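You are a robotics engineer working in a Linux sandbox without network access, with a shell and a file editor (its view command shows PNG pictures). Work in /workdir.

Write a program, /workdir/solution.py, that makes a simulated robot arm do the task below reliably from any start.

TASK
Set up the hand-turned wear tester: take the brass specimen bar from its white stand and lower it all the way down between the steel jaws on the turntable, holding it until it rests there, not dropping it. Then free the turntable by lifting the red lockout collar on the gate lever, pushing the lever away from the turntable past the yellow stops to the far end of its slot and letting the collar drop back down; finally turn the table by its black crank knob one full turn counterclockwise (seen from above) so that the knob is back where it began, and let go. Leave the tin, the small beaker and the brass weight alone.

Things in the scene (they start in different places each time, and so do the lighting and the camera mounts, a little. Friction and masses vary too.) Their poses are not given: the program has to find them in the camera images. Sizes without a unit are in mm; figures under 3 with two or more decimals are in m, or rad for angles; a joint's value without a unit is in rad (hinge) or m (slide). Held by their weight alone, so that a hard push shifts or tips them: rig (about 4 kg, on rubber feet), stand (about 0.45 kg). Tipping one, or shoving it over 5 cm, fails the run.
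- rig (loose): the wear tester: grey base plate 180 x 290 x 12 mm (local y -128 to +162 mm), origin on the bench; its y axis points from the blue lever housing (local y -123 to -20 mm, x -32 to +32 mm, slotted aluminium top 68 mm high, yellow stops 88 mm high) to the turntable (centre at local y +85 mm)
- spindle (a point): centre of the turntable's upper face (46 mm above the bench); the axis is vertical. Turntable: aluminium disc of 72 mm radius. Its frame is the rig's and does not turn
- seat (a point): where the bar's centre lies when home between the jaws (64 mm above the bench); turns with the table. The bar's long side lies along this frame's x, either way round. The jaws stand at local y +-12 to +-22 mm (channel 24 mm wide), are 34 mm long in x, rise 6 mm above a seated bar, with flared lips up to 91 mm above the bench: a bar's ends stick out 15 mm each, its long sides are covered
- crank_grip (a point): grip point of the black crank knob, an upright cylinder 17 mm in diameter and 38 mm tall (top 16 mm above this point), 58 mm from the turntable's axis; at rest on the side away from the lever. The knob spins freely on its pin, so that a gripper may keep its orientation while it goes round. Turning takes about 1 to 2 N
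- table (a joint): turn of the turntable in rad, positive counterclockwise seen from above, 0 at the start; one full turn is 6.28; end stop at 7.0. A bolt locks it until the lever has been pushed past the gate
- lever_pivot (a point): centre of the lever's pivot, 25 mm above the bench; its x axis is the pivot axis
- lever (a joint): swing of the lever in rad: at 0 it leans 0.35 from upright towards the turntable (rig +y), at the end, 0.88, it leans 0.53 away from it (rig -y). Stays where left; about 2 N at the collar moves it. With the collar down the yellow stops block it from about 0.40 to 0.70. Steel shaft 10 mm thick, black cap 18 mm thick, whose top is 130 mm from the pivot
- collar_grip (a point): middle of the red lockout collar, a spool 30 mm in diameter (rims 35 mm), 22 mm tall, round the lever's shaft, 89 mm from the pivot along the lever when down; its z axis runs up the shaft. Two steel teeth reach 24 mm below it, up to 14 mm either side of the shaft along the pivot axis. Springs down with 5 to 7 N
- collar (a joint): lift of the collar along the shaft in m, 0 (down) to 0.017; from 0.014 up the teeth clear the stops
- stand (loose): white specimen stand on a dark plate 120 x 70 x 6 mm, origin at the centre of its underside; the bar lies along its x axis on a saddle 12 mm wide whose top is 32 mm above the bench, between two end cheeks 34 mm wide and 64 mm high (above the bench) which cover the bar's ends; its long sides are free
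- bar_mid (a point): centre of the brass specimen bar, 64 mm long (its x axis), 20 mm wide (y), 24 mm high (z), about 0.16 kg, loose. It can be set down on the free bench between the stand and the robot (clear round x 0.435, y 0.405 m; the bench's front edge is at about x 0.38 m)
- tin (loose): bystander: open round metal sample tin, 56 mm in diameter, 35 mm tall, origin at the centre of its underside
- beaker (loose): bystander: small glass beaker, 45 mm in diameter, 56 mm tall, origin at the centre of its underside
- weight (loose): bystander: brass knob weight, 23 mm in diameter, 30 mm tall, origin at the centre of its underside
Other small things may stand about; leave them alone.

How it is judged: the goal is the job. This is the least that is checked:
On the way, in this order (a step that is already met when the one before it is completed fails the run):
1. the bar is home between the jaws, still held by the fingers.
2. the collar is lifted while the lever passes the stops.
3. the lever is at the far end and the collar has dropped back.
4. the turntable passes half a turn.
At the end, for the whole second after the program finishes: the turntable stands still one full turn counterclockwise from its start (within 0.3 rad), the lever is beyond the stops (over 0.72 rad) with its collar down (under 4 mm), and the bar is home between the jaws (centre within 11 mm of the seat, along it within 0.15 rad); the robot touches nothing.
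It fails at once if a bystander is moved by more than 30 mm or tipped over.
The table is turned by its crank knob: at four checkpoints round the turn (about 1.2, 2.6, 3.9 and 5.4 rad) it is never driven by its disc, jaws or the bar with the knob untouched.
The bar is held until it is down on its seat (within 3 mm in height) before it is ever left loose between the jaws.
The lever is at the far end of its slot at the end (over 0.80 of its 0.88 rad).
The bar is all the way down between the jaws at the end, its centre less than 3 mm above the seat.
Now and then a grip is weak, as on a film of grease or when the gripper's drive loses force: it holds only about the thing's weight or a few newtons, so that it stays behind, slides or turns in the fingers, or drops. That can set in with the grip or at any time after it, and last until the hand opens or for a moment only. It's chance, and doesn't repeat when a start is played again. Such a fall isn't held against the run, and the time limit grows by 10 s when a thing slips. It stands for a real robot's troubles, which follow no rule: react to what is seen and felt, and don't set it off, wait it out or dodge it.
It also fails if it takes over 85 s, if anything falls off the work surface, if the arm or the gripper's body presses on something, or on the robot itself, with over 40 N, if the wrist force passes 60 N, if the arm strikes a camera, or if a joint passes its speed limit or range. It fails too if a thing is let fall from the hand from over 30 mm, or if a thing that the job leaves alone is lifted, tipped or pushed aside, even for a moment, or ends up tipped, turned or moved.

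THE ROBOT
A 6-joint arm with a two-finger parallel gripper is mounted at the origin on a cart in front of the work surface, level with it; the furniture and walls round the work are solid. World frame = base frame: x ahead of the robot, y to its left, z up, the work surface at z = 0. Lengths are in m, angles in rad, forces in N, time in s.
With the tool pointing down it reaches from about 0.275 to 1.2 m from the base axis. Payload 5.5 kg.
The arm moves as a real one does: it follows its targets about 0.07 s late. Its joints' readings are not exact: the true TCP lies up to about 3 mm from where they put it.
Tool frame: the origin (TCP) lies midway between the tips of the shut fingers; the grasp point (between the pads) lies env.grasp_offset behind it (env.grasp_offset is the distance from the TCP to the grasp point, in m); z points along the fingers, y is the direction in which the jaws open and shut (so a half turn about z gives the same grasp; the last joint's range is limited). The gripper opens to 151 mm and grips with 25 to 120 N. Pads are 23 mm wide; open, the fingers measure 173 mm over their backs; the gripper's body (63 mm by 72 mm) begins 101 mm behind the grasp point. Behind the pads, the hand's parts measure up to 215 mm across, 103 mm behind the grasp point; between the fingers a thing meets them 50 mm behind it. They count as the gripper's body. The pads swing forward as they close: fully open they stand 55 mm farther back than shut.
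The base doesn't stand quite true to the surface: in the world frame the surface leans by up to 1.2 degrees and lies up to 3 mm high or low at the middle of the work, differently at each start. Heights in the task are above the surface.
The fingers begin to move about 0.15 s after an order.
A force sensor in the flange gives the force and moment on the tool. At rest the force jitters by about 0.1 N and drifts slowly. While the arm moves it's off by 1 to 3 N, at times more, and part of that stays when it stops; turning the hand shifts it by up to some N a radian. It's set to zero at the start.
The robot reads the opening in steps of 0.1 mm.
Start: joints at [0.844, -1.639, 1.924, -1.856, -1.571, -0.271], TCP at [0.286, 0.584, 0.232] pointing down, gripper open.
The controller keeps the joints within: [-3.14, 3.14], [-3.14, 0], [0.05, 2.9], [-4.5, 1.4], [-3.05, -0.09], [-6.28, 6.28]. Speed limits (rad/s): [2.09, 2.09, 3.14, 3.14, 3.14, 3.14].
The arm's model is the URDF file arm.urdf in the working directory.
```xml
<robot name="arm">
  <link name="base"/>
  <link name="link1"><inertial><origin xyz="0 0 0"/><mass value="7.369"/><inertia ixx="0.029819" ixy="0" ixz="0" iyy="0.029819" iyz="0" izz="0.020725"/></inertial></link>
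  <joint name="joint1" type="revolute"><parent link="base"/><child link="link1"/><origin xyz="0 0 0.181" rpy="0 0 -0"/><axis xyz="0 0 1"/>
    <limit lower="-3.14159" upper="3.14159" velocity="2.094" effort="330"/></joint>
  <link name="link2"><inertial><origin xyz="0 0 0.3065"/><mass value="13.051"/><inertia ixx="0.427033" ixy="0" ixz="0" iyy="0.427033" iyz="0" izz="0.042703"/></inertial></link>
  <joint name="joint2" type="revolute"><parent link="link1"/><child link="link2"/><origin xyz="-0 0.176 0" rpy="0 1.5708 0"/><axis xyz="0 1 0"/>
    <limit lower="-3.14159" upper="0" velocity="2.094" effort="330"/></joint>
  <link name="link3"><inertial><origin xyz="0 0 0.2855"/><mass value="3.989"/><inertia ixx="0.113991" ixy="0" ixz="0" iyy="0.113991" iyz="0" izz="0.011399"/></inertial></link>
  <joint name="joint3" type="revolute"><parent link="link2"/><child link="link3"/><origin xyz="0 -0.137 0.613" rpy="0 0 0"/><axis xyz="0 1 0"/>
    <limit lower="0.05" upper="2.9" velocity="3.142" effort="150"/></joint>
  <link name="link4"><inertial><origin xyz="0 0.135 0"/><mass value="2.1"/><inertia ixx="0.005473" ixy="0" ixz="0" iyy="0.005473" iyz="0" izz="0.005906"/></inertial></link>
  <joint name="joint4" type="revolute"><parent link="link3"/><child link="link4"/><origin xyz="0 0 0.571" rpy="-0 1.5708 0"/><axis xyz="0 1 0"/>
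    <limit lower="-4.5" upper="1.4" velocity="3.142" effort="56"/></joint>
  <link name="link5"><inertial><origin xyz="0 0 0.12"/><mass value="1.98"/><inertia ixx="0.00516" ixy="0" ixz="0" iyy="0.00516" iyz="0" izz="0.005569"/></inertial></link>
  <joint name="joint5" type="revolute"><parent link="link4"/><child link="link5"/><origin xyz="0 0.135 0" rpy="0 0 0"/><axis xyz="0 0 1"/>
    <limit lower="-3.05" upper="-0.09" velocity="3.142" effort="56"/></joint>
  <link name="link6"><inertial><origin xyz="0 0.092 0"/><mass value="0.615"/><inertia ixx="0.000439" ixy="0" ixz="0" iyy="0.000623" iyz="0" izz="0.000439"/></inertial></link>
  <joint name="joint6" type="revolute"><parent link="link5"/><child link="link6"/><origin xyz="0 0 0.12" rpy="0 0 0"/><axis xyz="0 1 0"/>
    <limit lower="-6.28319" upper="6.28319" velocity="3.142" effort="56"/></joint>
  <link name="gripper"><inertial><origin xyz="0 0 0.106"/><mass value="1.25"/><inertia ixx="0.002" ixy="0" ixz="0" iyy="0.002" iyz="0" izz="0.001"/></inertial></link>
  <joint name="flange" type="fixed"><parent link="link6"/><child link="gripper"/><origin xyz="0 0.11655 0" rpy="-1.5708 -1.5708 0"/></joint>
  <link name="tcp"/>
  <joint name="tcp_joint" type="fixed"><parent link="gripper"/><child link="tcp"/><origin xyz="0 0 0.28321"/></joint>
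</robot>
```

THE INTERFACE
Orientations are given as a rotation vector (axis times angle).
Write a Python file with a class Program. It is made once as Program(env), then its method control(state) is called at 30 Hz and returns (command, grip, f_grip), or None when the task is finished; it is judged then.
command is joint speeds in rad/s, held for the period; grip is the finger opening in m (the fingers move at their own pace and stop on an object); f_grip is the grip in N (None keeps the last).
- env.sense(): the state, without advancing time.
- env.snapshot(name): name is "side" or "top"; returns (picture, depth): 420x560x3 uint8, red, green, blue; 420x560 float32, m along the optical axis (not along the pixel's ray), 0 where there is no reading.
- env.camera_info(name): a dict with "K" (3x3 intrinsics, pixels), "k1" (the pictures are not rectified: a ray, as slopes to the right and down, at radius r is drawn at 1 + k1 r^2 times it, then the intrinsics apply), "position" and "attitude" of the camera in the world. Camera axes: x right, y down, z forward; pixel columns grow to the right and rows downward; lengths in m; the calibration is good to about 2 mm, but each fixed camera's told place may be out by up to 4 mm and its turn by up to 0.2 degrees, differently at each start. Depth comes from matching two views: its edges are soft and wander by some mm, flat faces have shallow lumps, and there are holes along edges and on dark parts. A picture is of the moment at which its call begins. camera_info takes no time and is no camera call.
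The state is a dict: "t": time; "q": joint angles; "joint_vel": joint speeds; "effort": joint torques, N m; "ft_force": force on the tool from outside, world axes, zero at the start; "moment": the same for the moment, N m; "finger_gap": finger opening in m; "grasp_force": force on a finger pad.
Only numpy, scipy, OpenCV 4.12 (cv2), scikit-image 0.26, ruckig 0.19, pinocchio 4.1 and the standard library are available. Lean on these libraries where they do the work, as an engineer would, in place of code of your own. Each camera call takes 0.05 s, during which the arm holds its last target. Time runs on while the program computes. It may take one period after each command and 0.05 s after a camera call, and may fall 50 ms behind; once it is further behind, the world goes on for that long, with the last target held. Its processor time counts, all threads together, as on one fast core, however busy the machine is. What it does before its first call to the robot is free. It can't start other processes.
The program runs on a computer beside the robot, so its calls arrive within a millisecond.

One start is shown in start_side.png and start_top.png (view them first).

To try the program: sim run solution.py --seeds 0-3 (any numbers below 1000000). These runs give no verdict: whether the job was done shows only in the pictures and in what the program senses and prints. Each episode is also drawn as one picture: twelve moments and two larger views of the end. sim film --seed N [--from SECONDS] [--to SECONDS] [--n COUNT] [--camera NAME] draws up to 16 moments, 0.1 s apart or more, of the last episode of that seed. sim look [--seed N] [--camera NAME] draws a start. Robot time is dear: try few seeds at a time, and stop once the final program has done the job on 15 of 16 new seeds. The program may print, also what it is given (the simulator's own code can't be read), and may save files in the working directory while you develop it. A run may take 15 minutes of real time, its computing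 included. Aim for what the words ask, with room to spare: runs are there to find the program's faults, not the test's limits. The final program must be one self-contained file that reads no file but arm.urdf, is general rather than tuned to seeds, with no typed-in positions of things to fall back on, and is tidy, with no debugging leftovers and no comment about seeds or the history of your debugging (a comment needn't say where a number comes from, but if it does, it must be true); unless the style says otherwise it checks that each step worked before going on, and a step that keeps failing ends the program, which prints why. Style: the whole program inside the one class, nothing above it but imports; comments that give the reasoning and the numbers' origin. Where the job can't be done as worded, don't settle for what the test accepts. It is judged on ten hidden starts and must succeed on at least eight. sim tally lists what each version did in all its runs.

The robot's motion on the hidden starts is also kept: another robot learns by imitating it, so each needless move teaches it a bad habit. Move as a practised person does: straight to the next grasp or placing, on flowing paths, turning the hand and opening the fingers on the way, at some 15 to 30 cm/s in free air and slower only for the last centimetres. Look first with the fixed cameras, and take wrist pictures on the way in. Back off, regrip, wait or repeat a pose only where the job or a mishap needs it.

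View /workdir/start_side.png

View /workdir/start_top.png

```bash
cd /workdir; ls -la; cat arm.urdf | head -50; sim --help; nproc; python3 -c "import matplotlib; print(matplotlib.__version__)"
```

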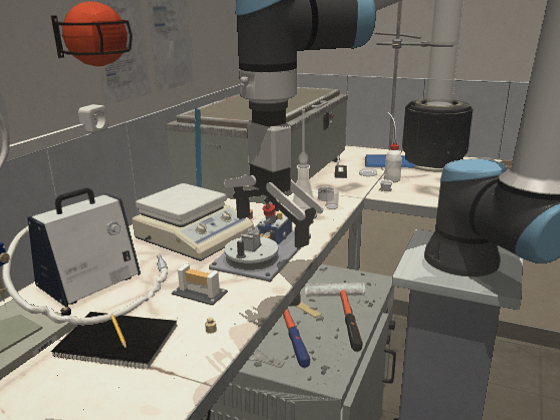

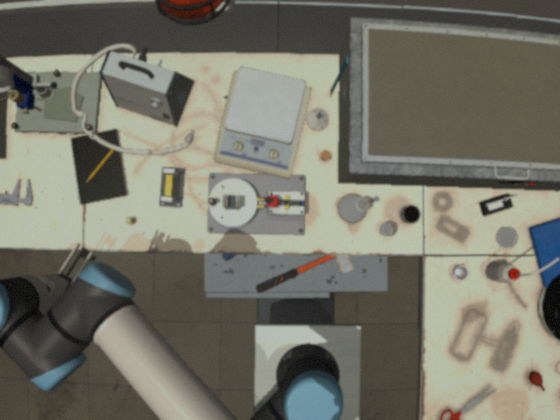

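```text
total 728
drwxr-xr-x  3 agent agent   4096 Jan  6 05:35 .
drwxr-xr-x 23 root  root    4096 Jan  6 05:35 ..
-rw-r--r--  1 agent agent   2863 Jan  1  1970 arm.urdf
drwxr-xr-x  2 agent agent   4096 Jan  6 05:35 pics
-rw-r--r--  1 agent agent 372595 Jan  1  1970 start_side.png
-rw-r--r--  1 agent agent 352885 Jan  1  1970 start_top.png
<robot name="arm">
  <link name="base"/>
  <link name="link1"><inertial><origin xyz="0 0 0"/><mass value="7.369"/><inertia ixx="0.029819" ixy="0" ixz="0" iyy="0.029819" iyz="0" izz="0.020725"/></inertial></link>
  <joint name="joint1" type="revolute"><parent link="base"/><child link="link1"/><origin xyz="0 0 0.181" rpy="0 0 -0"/><axis xyz="0 0 1"/>
    <limit lower="-3.14159" upper="3.14159" velocity="2.094" effort="330"/></joint>
  <link name="link2"><inertial><origin xyz="0 0 0.3065"/><mass value="13.051"/><inertia ixx="0.427033" ixy="0" ixz="0" iyy="0.427033" iyz="0" izz="0.042703"/></inertial></link>
  <joint name="joint2" type="revolute"><parent link="link1"/><child link="link2"/><origin xyz="-0 0.176 0" rpy="0 1.5708 0"/><axis xyz="0 1 0"/>
    <limit lower="-3.14159" upper="0" velocity="2.094" effort="330"/></joint>
  <link name="link3"><inertial><origin xyz="0 0 0.2855"/><mass value="3.989"/><inertia ixx="0.113991" ixy="0" ixz="0" iyy="0.113991" iyz="0" izz="0.011399"/></inertial></link>
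  <joint name="joint3" type="revolute"><parent link="link2"/><child link="link3"/><origin xyz="0 -0.137 0.613" rpy="0 0 0"/><axis xyz="0 1 0"/>
    <limit lower="0.05" upper="2.9" velocity="3.142" effort="150"/></joint>
  <link name="link4"><inertial><origin xyz="0 0.135 0"/><mass value="2.1"/><inertia ixx="0.005473" ixy="0" ixz="0" iyy="0.005473" iyz="0" izz="0.005906"/></inertial></link>
  <joint name="joint4" type="revolute"><parent link="link3"/><child link="link4"/><origin xyz="0 0 0.571" rpy="-0 1.5708 0"/><axis xyz="0 1 0"/>
    <limit lower="-4.5" upper="1.4" velocity="3.142" effort="56"/></joint>
  <link name="link5"><inertial><origin xyz="0 0 0.12"/><mass value="1.98"/><inertia ixx="0.00516" ixy="0" ixz="0" iyy="0.00516" iyz="0" izz="0.005569"/></inertial></link>
  <joint name="joint5" type="revolute"><parent link="link4"/><child link="link5"/><origin xyz="0 0.135 0" rpy="0 0 0"/><axis xyz="0 0 1"/>
    <limit lower="-3.05" upper="-0.09" velocity="3.142" effort="56"/></joint>
  <link name="link6"><inertial><origin xyz="0 0.092 0"/><mass value="0.615"/><inertia ixx="0.000439" ixy="0" ixz="0" iyy="0.000623" iyz="0" izz="0.000439"/></inertial></link>
  <joint name="joint6" type="revolute"><parent link="link5"/><child link="link6"/><origin xyz="0 0 0.12" rpy="0 0 0"/><axis xyz="0 1 0"/>
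    <limit lower="-6.28319" upper="6.28319" velocity="3.142" effort="56"/></joint>
  <link name="gripper"><inertial><origin xyz="0 0 0.106"/><mass value="1.25"/><inertia ixx="0.002" ixy="0" ixz="0" iyy="0.002" iyz="0" izz="0.001"/></inertial></link>
  <joint name="flange" type="fixed"><parent link="link6"/><child link="gripper"/><origin xyz="0 0.11655 0" rpy="-1.5708 -1.5708 0"/></joint>
  <link name="tcp"/>
  <joint name="tcp_joint" type="fixed"><parent link="gripper"/><child link="tcp"/><origin xyz="0 0 0.28321"/></joint>
</robot>usage: sim [-h] {run,look,film,tally} ...

positional arguments:
  {run,look,film,tally}

options:
  -h, --help            show this help message and exit
4
Traceback (most recent call last):
  File "<string>", line 1, in <module>
    import matplotlib; print(matplotlib.__version__)
    ^^^^^^^^^^^^^^^^^
ModuleNotFoundError: No module named 'matplotlib'
```

```bash
cd /workdir; sim run --help; sim look --help; sim film --help; sim tally; ls pics; python3 -V; python3 -c "import cv2,scipy,pinocchio,ruckig;print(cv2.__version__,scipy.__version__)"
```

```text
usage: sim run [-h] [--seeds SEEDS] [--film] program

positional arguments:
  program

options:
  -h, --help     show this help message and exit
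  --seeds SEEDS
  --film
usage: sim look [-h] [--seed SEED] [--camera CAMERA]

options:
  -h, --help       show this help message and exit
  --seed SEED
  --camera CAMERA
usage: sim film [-h] [--seed SEED] [--from START] [--to STOP] [--n N]
                [--camera CAMERA]

options:
  -h, --help       show this help message and exit
  --seed SEED
  --from START
  --to STOP
  --n N
  --camera CAMERA
no runs yet
Python 3.13.15
4.12.0 1.16.1
```

```bash
cd /workdir; mkdir -p dev data; cat > dev/cap.py <<'E'
import numpy as np, pickle, time, os
class Program:
    def __init__(s, env):
        s.env=env
        d={'off':env.grasp_offset,'state':env.sense()}
        for n in ('side','top'):
            d[n]=[env.snapshot(n) for _ in range(3)]
            d[n+'_info']=env.camera_info(n)
        print(d['off'],d['state'],d['side_info'],d['top_info'],env.sense()['t'])
        pickle.dump(d,open('data/cap_%d.pkl'%time.time_ns(),'wb'))
    def control(s,st): return None
E
time sim run dev/cap.py --seeds 0-3; ls data pics
```

```text
seed 0: ran (1.6 s)
  peaks (forces smoothed over 0.04 s; joint_speed as a share of its limit): {'wrist_N': 0.03, 'joint_speed': 0.0}
  printed:
    0.018 {'t': 0.0, 'q': array([ 0.84399862, -1.63870065,  1.92420287, -1.85629949, -1.57079913,
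           -0.27100396]), 'joint_vel': array([ 0.00130937, -0.00058297, -0.00294062, -0.00076476, -0.00278241,
            0.00019681]), 'effort': array([-2.88658404e-02, -4.13822005e+01, -4.70324253e+01, -4.54316405e+00,
           -2.56637824e-02,  1.56981435e-02]), 'ft_force': array([0., 0., 0.]), 'moment': array([-4.15993141e-05, -5.85315640e-04,  3.54063518e-04]), 'grasp_force': 0.0, 'finger_gap': 0.15079199999999998} {'K': array([[528.98367024,   0.        , 274.40344521],
           [  0.        , 528.98367024, 215.91440812],
           [  0.        ,   0.        ,   1.        ]]), 'k1': 0.01671862252010643, 'position': array([-0.08063866,  1.35974266,  0.65320619]), 'attitude': array([-0.47999655,  2.36992383, -1.59455301])} {'K': array([[467.11366802,   0.        , 279.49626205],
           [  0.        , 467.11366802, 212.01030984],
           [  0.        ,   0.        ,   1.        ]]), 'k1': -0.14305474693387882, 'position': array([0.40625599, 0.10507815, 1.40417962]), 'attitude': array([-2.18246198,  2.17429663, -0.07195341])} 0.3
seed 1: ran (1.6 s)
  peaks (forces smoothed over 0.04 s; joint_speed as a share of its limit): {'wrist_N': 0.03, 'joint_speed': 0.0}
  printed:
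    0.018 {'t': 0.0, 'q': array([ 0.8440003 , -1.63869892,  1.92420004, -1.8563013 , -1.57079868,
           -0.27099916]), 'joint_vel': array([-0.00029619,  0.00057668, -0.00146178, -0.00066076,  0.00351118,
            0.00181222]), 'effort': array([-8.58372549e-01, -3.97791575e+01, -4.73218709e+01, -4.59969666e+00,
            6.08723135e-03,  3.66071322e-02]), 'ft_force': array([0., 0., 0.]), 'moment': array([0.00678414, 0.0045225 , 0.00255634]), 'grasp_force': 0.0, 'finger_gap': 0.15079199999999998} {'K': array([[528.98367024,   0.        , 274.40344521],
           [  0.        , 528.98367024, 215.91440812],
           [  0.        ,   0.        ,   1.        ]]), 'k1': 0.01671862252010643, 'position': array([-0.05234847,  1.37286101,  0.66689841]), 'attitude': array([-0.49119619,  2.40282241, -1.60088252])} {'K': array([[467.11366802,   0.        , 279.49626205],
           [  0.        , 467.11366802, 212.01030984],
           [  0.        ,   0.        ,   1.        ]]), 'k1': -0.14305474693387882, 'position': array([0.43118864, 0.11079559, 1.39958516]), 'attitude': array([-2.18707089,  2.22924494, -0.04772812])} 0.3
seed 2: ran (1.6 s)
  peaks (forces smoothed over 0.04 s; joint_speed as a share of its limit): {'wrist_N': 0.04, 'joint_speed': 0.0}
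  printed:
    0.018 {'t': 0.0, 'q': array([ 0.84400268, -1.63869887,  1.92420138, -1.85629961, -1.57080055,
           -0.27099778]), 'joint_vel': array([-0.0006928 , -0.00104897,  0.00170423,  0.00057377,  0.00146416,
           -0.0017614 ]), 'effort': array([ 1.73964409e-01, -4.18469110e+01, -4.69594582e+01, -4.53017974e+00,
           -1.89257109e-02, -2.82149424e-02]), 'ft_force': array([0., 0., 0.]), 'moment': array([-0.00010414,  0.00098559,  0.00074323]), 'grasp_force': 0.0, 'finger_gap': 0.15079199999999998} {'K': array([[528.98367024,   0.        , 274.40344521],
           [  0.        , 528.98367024, 215.91440812],
           [  0.        ,   0.        ,   1.        ]]), 'k1': 0.01671862252010643, 'position': array([-0.06113478,  1.35667381,  0.66889661]), 'attitude': array([-0.476085  ,  2.37354516, -1.57070667])} {'K': array([[467.11366802,   0.        , 279.49626205],
           [  0.        , 467.11366802, 212.01030984],
           [  0.        ,   0.        ,   1.        ]]), 'k1': -0.14305474693387882, 'position': array([0.38752465, 0.08292702, 1.42399734]), 'attitude': array([-2.1420619 ,  2.20674539, -0.0631903 ])} 0.3
seed 3: ran (1.6 s)
  peaks (forces smoothed over 0.04 s; joint_speed as a share of its limit): {'wrist_N': 0.05, 'joint_speed': 0.0}
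  printed:
    0.018 {'t': 0.0, 'q': array([ 0.84400103, -1.63869919,  1.92419959, -1.85629994, -1.57079629,
           -0.27099996]), 'joint_vel': array([-0.00123215,  0.0012733 , -0.00010572,  0.00126692, -0.00028025,
           -0.00138684]), 'effort': array([ 1.02597492e+00, -4.23071180e+01, -4.68864361e+01, -4.46979038e+00,
            5.52697999e-02, -5.54435045e-03]), 'ft_force': array([0., 0., 0.]), 'moment': array([-0.00534078,  0.00083651,  0.00407141]), 'grasp_force': 0.0, 'finger_gap': 0.15079199999999998} {'K': array([[528.98367024,   0.        , 274.40344521],
           [  0.        , 528.98367024, 215.91440812],
           [  0.        ,   0.        ,   1.        ]]), 'k1': 0.01671862252010643, 'position': array([-0.09403807,  1.35877729,  0.643629  ]), 'attitude': array([-0.53989003,  2.36238088, -1.59291226])} {'K': array([[467.11366802,   0.        , 279.49626205],
           [  0.        , 467.11366802, 212.01030984],
           [  0.        ,   0.        ,   1.        ]]), 'k1': -0.14305474693387882, 'position': array([0.37986205, 0.09397781, 1.41602008]), 'attitude': array([-2.16251034,  2.19047576, -0.07493174])} 0.3
4 run
data:
cap_1799213785315538748.pkl
cap_1799213785324983282.pkl
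cap_1799213785365438492.pkl
cap_1799213785367131474.pkl

pics:

real	0m7.603s
user	0m0.026s
sys	0m0.000s
```

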